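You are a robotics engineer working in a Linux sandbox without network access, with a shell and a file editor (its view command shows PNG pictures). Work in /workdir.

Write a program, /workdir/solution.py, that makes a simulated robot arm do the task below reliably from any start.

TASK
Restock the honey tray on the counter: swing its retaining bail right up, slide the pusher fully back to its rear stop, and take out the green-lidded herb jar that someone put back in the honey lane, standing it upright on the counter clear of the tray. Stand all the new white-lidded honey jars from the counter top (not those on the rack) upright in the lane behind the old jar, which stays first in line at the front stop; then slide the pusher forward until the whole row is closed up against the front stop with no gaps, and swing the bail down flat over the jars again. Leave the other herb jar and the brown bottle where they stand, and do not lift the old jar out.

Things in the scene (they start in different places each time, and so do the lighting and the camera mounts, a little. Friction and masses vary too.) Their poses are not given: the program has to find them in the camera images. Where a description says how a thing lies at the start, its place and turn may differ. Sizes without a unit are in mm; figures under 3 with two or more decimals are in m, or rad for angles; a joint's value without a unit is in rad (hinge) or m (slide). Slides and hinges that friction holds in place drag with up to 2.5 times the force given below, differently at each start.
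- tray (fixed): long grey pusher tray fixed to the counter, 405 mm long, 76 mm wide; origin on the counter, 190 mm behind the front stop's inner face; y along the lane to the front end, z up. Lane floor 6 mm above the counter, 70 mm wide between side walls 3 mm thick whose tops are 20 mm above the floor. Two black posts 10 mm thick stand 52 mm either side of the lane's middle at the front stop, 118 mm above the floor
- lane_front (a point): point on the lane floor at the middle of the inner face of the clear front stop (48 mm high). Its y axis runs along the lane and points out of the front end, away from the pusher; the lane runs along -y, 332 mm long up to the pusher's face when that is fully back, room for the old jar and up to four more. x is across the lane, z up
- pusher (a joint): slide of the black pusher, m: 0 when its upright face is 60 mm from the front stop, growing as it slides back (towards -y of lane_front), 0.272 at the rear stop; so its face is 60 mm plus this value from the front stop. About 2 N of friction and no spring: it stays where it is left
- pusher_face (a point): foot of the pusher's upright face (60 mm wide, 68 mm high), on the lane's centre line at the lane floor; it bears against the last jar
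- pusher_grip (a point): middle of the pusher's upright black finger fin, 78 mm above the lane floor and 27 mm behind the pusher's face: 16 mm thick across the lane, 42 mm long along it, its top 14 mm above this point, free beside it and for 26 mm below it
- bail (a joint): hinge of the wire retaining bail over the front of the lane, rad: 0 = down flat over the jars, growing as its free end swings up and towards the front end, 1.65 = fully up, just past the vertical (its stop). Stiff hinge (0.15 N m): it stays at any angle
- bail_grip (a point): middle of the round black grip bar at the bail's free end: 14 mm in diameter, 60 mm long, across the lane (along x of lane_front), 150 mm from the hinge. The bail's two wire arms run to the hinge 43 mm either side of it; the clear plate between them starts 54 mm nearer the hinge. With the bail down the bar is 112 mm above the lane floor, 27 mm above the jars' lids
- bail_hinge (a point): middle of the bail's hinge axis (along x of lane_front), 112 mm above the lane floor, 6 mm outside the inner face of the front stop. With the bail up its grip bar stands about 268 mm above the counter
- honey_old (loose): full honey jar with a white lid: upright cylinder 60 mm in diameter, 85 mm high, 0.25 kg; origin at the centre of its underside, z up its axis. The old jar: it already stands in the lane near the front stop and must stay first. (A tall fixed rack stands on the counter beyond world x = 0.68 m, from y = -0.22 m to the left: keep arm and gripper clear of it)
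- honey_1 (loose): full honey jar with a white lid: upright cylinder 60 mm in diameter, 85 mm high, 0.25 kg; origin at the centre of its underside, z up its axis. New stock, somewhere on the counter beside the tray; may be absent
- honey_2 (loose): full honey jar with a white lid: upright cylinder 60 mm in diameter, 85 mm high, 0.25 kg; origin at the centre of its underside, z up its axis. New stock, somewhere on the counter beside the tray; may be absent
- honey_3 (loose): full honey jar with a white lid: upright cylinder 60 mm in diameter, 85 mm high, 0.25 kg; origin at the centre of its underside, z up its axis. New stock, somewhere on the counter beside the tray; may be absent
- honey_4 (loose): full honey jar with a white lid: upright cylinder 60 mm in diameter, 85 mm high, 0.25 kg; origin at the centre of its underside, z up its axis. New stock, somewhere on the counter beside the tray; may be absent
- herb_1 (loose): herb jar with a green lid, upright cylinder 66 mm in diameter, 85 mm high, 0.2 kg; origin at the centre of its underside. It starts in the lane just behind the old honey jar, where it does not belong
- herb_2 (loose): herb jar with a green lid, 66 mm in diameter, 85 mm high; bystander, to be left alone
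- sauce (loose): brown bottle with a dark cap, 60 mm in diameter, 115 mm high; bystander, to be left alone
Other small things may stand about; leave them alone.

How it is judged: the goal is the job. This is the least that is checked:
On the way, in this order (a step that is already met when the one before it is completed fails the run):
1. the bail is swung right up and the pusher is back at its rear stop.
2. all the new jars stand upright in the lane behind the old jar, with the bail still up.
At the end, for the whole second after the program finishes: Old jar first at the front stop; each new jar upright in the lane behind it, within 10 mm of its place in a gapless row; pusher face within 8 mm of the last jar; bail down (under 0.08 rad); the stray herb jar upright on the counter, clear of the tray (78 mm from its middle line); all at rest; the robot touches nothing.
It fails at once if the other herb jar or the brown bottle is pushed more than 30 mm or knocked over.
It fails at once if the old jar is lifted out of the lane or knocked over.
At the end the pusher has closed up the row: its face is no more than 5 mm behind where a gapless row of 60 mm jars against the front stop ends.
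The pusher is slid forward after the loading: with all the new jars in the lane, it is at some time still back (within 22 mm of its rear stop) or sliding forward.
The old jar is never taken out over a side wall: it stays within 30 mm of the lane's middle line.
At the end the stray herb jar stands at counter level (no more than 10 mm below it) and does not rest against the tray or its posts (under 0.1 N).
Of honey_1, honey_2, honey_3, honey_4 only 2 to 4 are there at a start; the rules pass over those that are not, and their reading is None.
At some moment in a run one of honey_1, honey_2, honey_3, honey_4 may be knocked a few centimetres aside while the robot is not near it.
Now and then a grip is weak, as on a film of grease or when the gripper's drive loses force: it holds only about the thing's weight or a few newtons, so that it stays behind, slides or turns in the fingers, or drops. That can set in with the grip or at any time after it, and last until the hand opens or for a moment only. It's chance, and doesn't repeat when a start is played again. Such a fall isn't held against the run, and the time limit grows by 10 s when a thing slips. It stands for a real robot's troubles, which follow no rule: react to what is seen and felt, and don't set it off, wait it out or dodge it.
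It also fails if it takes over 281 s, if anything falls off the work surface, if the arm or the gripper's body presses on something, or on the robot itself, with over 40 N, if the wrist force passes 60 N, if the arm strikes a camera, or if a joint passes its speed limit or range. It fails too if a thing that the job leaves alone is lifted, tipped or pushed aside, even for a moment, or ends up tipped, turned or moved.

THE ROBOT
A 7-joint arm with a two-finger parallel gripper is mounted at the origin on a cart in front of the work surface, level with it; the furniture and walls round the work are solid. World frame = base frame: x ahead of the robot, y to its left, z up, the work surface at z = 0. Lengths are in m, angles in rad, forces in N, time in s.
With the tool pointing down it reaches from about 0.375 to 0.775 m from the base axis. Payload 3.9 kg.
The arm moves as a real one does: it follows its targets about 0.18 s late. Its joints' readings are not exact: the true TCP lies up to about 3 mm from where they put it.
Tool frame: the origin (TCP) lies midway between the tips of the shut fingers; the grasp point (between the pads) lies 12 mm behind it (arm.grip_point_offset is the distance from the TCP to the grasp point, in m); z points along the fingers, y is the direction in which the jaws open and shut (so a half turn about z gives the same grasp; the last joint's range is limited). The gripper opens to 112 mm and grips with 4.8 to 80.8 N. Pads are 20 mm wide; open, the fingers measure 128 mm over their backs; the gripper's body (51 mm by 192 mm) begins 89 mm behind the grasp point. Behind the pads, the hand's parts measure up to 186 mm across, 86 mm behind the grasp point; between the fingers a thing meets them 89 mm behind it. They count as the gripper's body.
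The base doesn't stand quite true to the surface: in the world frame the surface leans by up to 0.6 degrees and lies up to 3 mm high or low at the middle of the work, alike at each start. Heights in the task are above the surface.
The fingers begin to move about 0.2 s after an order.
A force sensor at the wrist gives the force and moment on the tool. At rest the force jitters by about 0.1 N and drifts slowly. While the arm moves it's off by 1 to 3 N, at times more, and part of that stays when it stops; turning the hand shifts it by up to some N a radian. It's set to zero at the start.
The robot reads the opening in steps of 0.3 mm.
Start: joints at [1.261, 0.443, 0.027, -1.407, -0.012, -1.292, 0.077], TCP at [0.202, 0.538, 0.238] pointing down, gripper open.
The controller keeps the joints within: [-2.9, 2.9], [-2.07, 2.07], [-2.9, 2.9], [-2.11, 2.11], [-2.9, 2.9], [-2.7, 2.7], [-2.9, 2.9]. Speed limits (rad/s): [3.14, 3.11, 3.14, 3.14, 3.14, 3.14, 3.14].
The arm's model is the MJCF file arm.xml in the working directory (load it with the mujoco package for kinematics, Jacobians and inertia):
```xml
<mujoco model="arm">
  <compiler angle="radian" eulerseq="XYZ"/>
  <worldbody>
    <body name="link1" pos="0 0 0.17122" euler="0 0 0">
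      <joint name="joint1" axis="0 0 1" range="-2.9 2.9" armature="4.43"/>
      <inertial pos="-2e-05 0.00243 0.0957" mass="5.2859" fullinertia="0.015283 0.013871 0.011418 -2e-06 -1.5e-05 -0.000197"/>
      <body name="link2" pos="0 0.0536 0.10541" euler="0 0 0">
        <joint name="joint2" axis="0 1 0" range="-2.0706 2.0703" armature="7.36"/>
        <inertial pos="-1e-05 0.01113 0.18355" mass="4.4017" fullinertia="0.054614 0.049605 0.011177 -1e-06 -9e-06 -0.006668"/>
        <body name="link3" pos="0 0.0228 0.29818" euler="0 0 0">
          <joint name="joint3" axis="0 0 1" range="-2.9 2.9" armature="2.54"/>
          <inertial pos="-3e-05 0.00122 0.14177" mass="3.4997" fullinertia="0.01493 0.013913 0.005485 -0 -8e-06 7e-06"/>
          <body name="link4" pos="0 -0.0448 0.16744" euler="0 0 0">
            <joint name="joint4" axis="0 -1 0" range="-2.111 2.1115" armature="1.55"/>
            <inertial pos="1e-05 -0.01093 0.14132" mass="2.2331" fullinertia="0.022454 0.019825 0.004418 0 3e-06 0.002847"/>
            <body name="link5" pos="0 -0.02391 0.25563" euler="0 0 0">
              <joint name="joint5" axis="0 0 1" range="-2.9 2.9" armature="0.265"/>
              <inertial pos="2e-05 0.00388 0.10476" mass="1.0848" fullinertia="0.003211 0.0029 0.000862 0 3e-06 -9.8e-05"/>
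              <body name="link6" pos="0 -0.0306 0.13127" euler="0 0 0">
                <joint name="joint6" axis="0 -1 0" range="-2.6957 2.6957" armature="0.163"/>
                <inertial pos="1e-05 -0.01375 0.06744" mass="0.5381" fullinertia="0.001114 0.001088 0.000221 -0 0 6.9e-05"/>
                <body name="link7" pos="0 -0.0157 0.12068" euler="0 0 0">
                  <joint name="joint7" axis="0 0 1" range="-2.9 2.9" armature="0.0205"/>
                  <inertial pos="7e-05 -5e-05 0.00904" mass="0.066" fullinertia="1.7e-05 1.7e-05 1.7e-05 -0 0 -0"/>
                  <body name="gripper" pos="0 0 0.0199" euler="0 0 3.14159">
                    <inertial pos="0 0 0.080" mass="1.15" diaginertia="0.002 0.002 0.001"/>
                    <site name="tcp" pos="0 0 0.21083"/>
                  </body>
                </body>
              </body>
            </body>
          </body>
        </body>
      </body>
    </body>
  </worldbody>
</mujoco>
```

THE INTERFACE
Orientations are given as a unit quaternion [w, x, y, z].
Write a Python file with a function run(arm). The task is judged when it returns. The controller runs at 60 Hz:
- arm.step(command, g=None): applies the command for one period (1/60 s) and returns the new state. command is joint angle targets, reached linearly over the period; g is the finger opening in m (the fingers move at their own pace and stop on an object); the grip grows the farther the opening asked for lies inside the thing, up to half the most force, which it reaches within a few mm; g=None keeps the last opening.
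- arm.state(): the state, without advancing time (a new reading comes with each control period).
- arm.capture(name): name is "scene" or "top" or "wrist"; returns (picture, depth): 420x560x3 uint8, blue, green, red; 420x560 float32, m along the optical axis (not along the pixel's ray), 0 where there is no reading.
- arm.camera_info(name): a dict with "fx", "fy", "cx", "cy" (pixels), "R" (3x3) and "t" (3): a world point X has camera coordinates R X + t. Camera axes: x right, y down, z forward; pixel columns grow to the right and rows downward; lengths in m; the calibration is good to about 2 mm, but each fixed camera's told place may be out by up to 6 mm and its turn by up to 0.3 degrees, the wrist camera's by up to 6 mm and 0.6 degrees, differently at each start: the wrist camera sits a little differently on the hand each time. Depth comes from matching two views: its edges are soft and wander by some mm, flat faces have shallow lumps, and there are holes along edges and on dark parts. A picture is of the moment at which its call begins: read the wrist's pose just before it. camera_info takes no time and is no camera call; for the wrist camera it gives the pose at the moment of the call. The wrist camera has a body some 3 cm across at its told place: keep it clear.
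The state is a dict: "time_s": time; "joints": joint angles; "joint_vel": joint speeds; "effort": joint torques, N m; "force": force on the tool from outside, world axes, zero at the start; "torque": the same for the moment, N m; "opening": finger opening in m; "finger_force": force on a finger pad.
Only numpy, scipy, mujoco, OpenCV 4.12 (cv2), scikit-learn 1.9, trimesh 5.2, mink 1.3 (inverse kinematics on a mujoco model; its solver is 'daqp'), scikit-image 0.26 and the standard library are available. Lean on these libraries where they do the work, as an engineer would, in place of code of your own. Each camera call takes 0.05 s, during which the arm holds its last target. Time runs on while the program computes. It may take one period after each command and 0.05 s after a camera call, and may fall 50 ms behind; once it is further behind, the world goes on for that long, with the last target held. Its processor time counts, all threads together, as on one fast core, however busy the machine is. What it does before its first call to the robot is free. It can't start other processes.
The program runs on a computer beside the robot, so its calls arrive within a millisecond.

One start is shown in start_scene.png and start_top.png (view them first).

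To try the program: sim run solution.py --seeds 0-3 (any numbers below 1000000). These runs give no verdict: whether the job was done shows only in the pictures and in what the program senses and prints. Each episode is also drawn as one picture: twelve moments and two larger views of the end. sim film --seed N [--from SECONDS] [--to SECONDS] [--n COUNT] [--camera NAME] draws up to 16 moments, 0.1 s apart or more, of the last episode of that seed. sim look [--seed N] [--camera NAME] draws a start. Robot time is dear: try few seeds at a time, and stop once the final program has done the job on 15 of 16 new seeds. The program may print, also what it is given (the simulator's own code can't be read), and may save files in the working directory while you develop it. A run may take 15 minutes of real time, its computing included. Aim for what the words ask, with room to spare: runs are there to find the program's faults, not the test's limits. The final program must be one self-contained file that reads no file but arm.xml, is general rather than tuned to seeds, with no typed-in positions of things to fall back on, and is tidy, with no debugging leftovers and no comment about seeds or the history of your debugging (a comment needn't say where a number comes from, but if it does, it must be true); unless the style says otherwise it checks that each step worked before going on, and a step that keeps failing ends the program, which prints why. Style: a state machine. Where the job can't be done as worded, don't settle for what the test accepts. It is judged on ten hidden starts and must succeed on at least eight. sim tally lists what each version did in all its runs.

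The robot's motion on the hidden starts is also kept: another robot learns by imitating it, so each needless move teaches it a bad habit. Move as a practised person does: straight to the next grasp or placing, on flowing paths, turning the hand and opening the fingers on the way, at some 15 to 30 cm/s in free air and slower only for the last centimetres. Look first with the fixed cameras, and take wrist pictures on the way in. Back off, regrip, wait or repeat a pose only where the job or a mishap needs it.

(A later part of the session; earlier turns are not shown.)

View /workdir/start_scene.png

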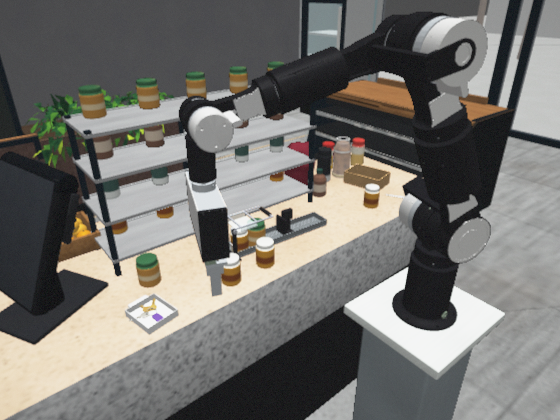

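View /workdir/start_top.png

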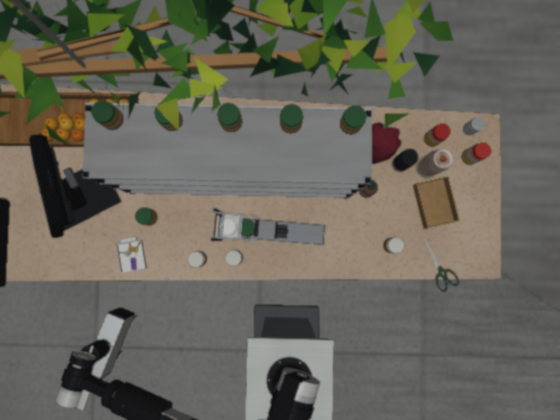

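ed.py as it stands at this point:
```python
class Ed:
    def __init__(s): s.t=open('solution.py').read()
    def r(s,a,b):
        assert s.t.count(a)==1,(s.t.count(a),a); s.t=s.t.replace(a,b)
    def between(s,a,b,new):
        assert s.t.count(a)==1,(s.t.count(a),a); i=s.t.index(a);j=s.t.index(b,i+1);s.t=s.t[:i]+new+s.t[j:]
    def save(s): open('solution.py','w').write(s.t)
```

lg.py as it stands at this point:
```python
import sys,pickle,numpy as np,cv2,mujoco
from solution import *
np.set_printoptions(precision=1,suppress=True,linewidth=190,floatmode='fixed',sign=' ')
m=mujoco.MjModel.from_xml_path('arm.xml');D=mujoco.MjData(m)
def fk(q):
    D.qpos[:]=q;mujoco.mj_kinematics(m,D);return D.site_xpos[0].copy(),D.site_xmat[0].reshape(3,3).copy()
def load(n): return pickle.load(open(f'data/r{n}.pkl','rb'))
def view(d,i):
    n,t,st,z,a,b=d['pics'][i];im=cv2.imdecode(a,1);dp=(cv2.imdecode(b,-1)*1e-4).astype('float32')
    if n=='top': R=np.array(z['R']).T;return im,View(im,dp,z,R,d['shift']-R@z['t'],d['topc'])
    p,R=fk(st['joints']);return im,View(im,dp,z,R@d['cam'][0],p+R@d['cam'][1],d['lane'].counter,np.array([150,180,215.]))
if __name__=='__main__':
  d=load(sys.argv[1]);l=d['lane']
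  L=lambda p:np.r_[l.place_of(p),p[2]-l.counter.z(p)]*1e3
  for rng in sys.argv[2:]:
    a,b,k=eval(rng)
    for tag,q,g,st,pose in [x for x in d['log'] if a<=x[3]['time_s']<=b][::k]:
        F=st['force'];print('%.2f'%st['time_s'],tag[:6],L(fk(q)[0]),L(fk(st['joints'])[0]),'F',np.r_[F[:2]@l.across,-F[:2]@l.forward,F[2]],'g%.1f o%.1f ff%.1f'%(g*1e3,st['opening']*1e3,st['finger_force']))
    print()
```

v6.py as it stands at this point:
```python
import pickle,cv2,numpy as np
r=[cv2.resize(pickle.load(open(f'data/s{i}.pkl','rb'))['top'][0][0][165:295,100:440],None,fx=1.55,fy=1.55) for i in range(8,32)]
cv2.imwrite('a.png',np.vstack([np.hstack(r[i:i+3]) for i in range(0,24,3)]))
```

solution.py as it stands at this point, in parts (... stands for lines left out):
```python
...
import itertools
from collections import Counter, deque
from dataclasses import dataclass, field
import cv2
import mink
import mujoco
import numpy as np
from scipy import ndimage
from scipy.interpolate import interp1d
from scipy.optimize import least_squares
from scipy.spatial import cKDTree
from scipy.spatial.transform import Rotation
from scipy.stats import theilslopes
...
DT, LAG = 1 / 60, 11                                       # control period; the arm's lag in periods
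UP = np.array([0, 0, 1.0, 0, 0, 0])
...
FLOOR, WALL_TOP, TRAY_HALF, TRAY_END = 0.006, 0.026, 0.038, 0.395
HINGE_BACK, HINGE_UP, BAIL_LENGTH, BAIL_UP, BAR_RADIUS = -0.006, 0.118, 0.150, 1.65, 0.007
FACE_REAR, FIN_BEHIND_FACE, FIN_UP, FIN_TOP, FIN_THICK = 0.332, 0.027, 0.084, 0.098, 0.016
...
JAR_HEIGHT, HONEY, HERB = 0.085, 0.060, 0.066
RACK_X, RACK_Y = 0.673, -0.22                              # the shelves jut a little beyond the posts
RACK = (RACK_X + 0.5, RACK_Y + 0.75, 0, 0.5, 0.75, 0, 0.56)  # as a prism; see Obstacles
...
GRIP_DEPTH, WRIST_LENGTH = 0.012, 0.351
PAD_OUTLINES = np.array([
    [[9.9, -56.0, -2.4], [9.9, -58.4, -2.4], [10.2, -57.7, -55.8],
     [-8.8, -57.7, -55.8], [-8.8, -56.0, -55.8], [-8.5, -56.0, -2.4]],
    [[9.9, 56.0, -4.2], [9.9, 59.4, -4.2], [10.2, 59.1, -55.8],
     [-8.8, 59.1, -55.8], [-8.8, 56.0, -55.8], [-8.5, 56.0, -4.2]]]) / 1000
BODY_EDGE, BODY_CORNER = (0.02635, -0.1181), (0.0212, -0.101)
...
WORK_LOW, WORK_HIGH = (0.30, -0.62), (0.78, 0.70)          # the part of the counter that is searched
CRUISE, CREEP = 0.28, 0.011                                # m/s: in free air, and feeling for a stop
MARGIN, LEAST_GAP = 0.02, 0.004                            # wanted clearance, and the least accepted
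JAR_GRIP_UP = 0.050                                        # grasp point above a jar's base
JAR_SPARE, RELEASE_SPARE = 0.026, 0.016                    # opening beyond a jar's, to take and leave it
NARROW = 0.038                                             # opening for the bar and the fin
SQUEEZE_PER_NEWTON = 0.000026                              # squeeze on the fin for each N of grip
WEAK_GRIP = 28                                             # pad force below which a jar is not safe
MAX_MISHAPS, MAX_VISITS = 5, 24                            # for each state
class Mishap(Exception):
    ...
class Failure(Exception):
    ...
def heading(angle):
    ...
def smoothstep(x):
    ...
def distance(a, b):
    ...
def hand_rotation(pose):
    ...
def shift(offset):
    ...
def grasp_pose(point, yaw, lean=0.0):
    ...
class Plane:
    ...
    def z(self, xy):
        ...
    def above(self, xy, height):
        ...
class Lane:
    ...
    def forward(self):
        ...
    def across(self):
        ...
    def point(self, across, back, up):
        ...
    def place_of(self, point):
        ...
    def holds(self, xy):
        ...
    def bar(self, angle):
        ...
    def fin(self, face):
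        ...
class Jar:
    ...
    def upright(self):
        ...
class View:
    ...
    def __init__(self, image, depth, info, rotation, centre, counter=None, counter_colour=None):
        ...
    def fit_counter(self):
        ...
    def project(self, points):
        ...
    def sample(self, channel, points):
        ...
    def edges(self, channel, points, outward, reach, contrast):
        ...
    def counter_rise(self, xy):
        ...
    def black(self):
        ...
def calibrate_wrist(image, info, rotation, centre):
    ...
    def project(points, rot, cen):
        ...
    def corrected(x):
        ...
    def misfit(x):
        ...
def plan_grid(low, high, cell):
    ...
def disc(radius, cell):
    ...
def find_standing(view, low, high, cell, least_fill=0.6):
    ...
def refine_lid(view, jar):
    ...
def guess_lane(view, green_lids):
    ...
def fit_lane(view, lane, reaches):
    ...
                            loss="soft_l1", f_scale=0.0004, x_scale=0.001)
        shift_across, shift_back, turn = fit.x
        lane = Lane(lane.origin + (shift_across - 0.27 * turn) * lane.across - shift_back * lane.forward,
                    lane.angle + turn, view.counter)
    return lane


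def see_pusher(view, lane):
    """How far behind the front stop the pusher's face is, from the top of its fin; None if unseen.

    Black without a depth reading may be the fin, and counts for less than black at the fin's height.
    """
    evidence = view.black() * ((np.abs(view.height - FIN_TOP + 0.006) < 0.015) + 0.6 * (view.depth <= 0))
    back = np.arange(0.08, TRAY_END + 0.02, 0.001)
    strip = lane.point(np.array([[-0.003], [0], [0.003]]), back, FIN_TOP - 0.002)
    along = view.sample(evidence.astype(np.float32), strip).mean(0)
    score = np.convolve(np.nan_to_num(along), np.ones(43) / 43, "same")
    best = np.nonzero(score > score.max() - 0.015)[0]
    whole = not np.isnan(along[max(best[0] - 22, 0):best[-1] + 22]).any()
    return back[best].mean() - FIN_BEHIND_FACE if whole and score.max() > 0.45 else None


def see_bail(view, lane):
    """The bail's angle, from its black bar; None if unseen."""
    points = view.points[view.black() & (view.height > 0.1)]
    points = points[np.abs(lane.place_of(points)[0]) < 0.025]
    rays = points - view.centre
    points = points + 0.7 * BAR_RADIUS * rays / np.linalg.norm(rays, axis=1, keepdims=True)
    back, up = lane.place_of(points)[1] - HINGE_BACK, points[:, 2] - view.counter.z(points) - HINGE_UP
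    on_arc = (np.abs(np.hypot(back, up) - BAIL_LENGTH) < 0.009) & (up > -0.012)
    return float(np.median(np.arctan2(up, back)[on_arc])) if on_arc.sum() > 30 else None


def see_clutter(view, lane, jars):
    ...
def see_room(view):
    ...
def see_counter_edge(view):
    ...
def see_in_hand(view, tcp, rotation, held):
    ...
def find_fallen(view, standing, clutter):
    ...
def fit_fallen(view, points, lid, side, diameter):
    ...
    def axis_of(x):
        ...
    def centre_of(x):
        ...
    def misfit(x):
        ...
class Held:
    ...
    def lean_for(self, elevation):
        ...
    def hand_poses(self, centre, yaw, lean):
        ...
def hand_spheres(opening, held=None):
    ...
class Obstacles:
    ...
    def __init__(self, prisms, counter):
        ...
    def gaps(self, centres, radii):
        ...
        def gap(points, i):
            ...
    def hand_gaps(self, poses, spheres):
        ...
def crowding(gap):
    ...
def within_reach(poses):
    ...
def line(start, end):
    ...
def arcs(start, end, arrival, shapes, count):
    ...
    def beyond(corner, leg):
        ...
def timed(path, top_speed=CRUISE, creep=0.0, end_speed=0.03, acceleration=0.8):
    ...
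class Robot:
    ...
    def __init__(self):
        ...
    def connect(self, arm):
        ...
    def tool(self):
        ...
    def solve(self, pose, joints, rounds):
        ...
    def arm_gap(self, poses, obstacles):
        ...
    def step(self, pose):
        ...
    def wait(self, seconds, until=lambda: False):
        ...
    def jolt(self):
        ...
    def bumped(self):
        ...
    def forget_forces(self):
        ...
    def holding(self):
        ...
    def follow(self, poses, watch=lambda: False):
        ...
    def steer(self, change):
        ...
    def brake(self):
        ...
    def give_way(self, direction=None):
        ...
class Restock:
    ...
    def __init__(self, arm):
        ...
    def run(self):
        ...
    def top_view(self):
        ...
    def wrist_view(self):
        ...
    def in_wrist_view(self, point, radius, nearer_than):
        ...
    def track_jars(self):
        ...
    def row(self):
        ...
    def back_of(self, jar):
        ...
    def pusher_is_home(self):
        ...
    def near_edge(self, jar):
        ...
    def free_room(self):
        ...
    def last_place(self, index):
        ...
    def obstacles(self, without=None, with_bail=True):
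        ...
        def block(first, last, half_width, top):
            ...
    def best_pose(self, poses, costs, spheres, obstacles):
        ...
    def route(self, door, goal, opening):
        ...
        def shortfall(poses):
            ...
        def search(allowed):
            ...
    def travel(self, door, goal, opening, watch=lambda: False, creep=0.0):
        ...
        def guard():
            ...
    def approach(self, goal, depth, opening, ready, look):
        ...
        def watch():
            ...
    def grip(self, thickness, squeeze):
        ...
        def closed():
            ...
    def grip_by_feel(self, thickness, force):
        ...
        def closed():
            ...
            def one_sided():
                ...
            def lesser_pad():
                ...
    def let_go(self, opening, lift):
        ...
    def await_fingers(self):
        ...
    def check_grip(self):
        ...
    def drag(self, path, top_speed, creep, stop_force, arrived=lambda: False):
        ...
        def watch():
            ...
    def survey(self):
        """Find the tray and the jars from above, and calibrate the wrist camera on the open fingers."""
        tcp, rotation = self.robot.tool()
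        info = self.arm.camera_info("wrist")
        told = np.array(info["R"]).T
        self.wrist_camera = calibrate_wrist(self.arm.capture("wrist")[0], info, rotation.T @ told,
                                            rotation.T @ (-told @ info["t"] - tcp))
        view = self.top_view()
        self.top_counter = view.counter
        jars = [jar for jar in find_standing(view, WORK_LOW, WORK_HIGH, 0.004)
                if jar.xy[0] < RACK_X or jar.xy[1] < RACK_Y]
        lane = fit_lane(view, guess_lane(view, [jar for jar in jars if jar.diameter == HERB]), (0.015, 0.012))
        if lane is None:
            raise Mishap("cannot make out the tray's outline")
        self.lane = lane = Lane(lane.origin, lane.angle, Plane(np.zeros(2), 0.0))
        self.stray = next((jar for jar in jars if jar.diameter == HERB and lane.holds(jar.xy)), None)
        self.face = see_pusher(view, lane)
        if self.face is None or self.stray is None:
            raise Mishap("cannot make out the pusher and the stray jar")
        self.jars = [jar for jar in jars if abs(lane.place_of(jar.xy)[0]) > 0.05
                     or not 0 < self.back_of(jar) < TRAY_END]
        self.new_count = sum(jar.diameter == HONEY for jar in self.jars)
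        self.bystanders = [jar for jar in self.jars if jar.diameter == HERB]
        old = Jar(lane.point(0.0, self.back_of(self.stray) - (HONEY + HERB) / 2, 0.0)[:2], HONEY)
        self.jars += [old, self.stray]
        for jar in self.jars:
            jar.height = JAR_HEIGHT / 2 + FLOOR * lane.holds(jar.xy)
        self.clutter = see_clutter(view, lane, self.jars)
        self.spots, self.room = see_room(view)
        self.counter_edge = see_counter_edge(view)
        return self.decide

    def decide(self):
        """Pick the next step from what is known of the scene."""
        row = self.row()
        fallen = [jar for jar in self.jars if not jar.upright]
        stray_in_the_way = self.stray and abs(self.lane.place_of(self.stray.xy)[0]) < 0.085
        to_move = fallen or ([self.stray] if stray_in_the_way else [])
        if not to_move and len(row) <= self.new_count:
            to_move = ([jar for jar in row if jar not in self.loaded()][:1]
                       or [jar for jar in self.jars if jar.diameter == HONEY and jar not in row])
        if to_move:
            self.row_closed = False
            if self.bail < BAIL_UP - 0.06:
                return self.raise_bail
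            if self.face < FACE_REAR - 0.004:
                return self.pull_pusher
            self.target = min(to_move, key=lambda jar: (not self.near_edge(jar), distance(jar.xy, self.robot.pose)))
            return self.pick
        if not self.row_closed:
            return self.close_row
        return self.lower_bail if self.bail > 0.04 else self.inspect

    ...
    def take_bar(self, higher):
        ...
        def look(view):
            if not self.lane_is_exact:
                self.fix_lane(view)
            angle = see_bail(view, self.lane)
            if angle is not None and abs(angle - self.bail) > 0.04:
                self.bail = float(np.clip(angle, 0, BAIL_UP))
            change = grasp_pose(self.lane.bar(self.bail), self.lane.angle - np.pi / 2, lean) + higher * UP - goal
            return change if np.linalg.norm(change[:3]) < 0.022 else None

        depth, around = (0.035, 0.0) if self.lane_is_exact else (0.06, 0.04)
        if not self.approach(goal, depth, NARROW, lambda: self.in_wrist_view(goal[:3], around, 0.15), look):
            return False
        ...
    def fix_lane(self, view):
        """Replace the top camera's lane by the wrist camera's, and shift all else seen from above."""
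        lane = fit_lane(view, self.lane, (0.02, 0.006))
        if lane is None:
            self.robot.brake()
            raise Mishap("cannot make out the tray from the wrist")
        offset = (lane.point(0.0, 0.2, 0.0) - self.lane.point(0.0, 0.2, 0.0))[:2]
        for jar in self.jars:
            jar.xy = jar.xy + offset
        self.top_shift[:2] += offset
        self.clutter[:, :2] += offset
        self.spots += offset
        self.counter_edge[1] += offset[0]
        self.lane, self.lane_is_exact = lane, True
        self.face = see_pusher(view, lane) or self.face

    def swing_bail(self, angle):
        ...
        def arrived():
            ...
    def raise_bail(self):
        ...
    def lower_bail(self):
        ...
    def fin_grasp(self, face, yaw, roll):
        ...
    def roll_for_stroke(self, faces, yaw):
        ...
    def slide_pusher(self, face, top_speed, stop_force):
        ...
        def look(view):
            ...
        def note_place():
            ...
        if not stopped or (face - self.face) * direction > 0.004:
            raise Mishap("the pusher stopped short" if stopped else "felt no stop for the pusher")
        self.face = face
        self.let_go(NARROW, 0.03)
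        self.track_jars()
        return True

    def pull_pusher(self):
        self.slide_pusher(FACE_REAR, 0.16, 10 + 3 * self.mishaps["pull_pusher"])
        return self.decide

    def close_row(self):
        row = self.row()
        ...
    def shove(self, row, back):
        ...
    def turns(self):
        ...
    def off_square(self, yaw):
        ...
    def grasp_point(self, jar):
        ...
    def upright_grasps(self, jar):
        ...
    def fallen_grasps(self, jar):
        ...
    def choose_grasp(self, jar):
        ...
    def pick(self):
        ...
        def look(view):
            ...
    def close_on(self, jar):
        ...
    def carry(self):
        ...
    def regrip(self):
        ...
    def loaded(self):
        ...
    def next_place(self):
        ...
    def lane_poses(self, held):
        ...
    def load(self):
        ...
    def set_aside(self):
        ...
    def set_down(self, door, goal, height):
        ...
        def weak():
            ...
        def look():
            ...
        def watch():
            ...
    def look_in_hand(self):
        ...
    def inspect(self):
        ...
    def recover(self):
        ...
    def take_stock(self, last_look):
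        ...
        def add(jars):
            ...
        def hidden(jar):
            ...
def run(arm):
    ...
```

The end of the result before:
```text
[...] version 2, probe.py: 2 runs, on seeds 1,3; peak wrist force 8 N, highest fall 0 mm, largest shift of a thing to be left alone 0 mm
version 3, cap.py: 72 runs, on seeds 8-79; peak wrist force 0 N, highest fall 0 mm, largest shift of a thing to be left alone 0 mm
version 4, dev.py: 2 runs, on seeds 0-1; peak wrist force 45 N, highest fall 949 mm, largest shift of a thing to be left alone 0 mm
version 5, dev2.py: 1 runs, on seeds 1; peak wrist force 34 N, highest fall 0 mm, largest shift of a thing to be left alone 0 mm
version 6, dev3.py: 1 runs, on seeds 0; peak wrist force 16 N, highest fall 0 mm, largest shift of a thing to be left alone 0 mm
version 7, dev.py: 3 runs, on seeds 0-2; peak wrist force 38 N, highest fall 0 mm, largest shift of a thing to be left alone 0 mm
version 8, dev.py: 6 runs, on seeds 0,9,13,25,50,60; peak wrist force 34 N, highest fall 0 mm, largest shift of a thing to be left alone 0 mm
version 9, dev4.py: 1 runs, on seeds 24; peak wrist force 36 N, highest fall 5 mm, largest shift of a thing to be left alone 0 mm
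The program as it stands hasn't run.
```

```bash
cd /workdir && sed -n 332,348p solution.py; echo ......; sed -n 1380,1418p solution.py; tail -12 solution.py; ls data | head -120 | tr '\n' ' '
```

```text
                            loss="soft_l1", f_scale=0.0004, x_scale=0.001)
        jar.xy = jar.xy + fit.x[:2]


def guess_lane(view, green_lids):
    """The tray's rough place: the grey strip with a black bar and posts around one of the green lids."""
    back = np.linspace(0.19, 0.38, 12)
    inside = np.array([(x, b, WALL_TOP / 2) for x in (-0.026, 0, 0.026) for b in back])
    outside = np.array([(x, b, WALL_TOP / 2) for x in (-0.05, 0.05) for b in back]
                       + [(x, TRAY_END + 0.012, WALL_TOP / 2) for x in np.linspace(-0.03, 0.03, 6)])
    black = np.array([(x, HINGE_BACK + BAIL_LENGTH, HINGE_UP) for x in (-0.02, 0, 0.02)]
                     + [(x, HINGE_BACK, HINGE_UP) for x in (-0.052, 0.052)])
    marks = np.vstack([inside, outside, black])
    angles, backs = (a.ravel() for a in np.meshgrid(np.radians(np.arange(0, 360, 1.5)),
                                                    np.arange(0.085, 0.135, 0.005)))
    forward, across = heading(angles).T, heading(angles - np.pi / 2).T
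    best = (-np.inf, None)
......

    def choose_grasp(self, jar):
        yaw, lean, roll, higher, costs = (self.upright_grasps(jar) if jar.upright else self.fallen_grasps(jar)).T
        poses = np.c_[np.tile(self.grasp_point(jar), (len(yaw), 1)), yaw, lean, roll]
        poses[:, :3] += (GRIP_DEPTH - higher[:, None]) * hand_rotation(poses)[:, :, 2]
        goal = self.best_pose(poses, costs, hand_spheres(jar.diameter + JAR_SPARE), self.obstacles(jar))
        if goal is None:
            raise Failure(f"no room to grasp the jar at {jar.xy.round(2)}")
        return goal

    def pick(self):
        """Grip the target jar."""
        robot, jar = self.robot, self.target
        goal, planned = self.choose_grasp(jar), self.grasp_point(jar)
        planned_axis = jar.axis

        def look(view):
            seen = find_standing(view, jar.xy - 0.13, jar.xy + 0.13, 0.002)
            if not jar.upright:
                seen = find_fallen(view, seen + [j for j in self.jars if j.upright], self.clutter)
            others = [other for other in self.jars if other is not jar]
            seen = [s for s in seen if s.diameter == jar.diameter and distance(s.xy, jar.xy) < 0.09
                    and all(distance(s.xy, other.xy) > 0.025 for other in others)]
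            if not seen:
                robot.brake()
                self.jars.remove(jar)
                raise Mishap("the jar is not where it was")
            found = min(seen, key=lambda s: distance(s.xy, jar.xy))
            if found.upright:
                refine_lid(view, found)
            jar.xy, jar.height, jar.axis = found.xy, found.height, found.axis
            turn = 0.0 if jar.upright else np.angle(complex(*jar.axis[:2]) / complex(*planned_axis[:2]))
            change = np.r_[self.grasp_point(jar) - planned, turn, 0, 0]
            before, after = self.obstacles(jar).hand_gaps(np.array([goal, goal + change]),
                                                          hand_spheres(jar.diameter + JAR_SPARE)).min(1)
            small = np.linalg.norm(change[:3]) < 0.012 and abs(turn) < 0.15 and jar.upright == (planned_axis[2] > 0.95)
            return change if small and after > min(before - 0.001, 1.5 * LEAST_GAP) else None

        top = self.lane.counter.above(jar.xy, jar.height + JAR_HEIGHT / 2 * jar.axis[2])
            if jar.upright:
                jar.height = JAR_HEIGHT / 2 + FLOOR * lane.holds(jar.xy)
        self.jars, self.new_count, self.stray = found, new_count, herbs[0] if herbs else None
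        self.row_closed = self.pusher_is_home()
        return True


def run(arm):
    try:
        Restock(arm).run()
    except Failure as failure:
        print(f"stopped: {failure}")
p_4a806c.pkl p_6c9162.pkl r0.pkl r1.pkl r13.pkl r2.pkl r25.pkl r50.pkl r60.pkl r9.pkl s0.pkl s1.pkl s10.pkl s11.pkl s12.pkl s13.pkl s14.pkl s15.pkl s16.pkl s17.pkl s18.pkl s19.pkl s2.pkl s20.pkl s21.pkl s22.pkl s23.pkl s24.pkl s25.pkl s26.pkl s27.pkl s28.pkl s29.pkl s3.pkl s30.pkl s31.pkl s32.pkl s33.pkl s34.pkl s35.pkl s36.pkl s37.pkl s38.pkl s39.pkl s4.pkl s40.pkl s41.pkl s42.pkl s43.pkl s44.pkl s45.pkl s46.pkl s47.pkl s48.pkl s49.pkl s5.pkl s50.pkl s51.pkl s52.pkl s53.pkl s54.pkl s55.pkl s56.pkl s57.pkl s58.pkl s59.pkl s6.pkl s60.pkl s61.pkl s62.pkl s63.pkl s64.pkl s65.pkl s66.pkl s67.pkl s68.pkl s69.pkl s7.pkl s70.pkl s71.pkl s72.pkl s73.pkl s74.pkl s75.pkl s76.pkl s77.pkl s78.pkl s79.pkl s8.pkl s9.pkl
```

```bash
cd /workdir && cat > e.py <<'EOF'
from ed import Ed
e=Ed()
e.between('def see_pusher(','def see_bail(','''def see_pusher(view, lane):
    """How far behind the front stop the pusher's face is, from the top of its fin; None if unseen."""
    across, back = lane.place_of(view.points[view.black() & (np.abs(view.height - FIN_TOP + 0.006) < 0.012)])
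    back = back[(np.abs(across) < 0.012) & (back > 0.06) & (back < TRAY_END + 0.01)]
    if len(back) < 20:
        return None
    first, last = np.percentile(back[np.abs(back - np.median(back)) < 0.04], (3, 97))
    return (first + last) / 2 - FIN_BEHIND_FACE if 0.03 < last - first < 0.052 else None


''')
e.r('''        self.face = see_pusher(view, lane)
        if self.face is None or self.stray is None:
            raise Mishap("cannot make out the pusher and the stray jar")
''','''        if self.stray is None:
            raise Mishap("cannot make out the stray jar")
        self.face = see_pusher(view, lane) or self.back_of(self.stray) + HERB / 2
''')
e.save()
EOF
python e.py; cat > t4.py <<'EOF'
from lg import *
import pickle
for n in (0,1,2,9,13,25,50,60):
    d=load(n);o=[]
    for i,p in enumerate(d['pics']):
        if p[0]=='wrist' and p[1] in('raise_bail','pull_pusher','close_row','lower_bail','inspect','recover'):
            f=see_pusher(view(d,i)[1],d['lane']);o.append('%s %s'%(p[1][:5],f and round(f*1e3,1)))
    print(n,o)
class F:
    def __init__(s,d): s.d=d
    def state(s): return s.d['state']
    def capture(s,n): return s.d[n][0]
    def camera_info(s,n): return s.d[n][1]
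o=[]
for i in range(80):
    r=Restock(F(pickle.load(open(f'data/s{i}.pkl','rb'))));r.survey();o.append('%d:%.0f'%(i,1e3*(r.face-r.back_of(r.stray))))
print(o)
EOF
timeout 600 python t4.py
```

```text
0 ['raise 183.4', 'pull_ 184.9', 'close 333.4', 'lower 296.8', 'inspe 298.8']
1 ['raise 187.6', 'recov None', 'lower 298.1', 'inspe 298.5']
2 ['raise 201.6', 'lower 294.1', 'inspe 297.7']
9 ['raise 170.9', 'pull_ 173.0', 'close 331.7', 'lower 234.4', 'inspe 237.8']
13 ['raise 188.7', 'pull_ 191.3', 'close 333.3', 'lower 296.5', 'inspe 298.1']
25 ['raise 149.8', 'pull_ 153.6', 'close 331.6', 'lower 177.0', 'inspe 178.7']
50 ['raise 201.8', 'pull_ 204.9', 'close 331.9', 'lower 172.7', 'inspe 178.0']
60 ['raise 170.9', 'pull_ 172.9', 'recov 336.1', 'close 331.5', 'lower 234.7', 'inspe 235.4']
['0:68', '1:33', '2:87', '3:90', '4:75', '5:33', '6:33', '7:33', '8:92', '9:60', '10:87', '11:32', '12:58', '13:33', '14:33', '15:63', '16:33', '17:75', '18:29', '19:33', '20:33', '21:33', '22:30', '23:33', '24:33', '25:26', '26:33', '27:32', '28:33', '29:32', '30:84', '31:33', '32:33', '33:82', '34:30', '35:33', '36:33', '37:88', '38:68', '39:91', '40:72', '41:59', '42:89', '43:57', '44:33', '45:32', '46:33', '47:33', '48:33', '49:33', '50:33', '51:65', '52:51', '53:33', '54:51', '55:85', '56:33', '57:56', '58:33', '59:33', '60:33', '61:33', '62:33', '63:33', '64:33', '65:66', '66:33', '67:33', '68:33', '69:66', '70:33', '71:92', '72:24', '73:88', '74:33', '75:58', '76:68', '77:33', '78:69', '79:85']
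```

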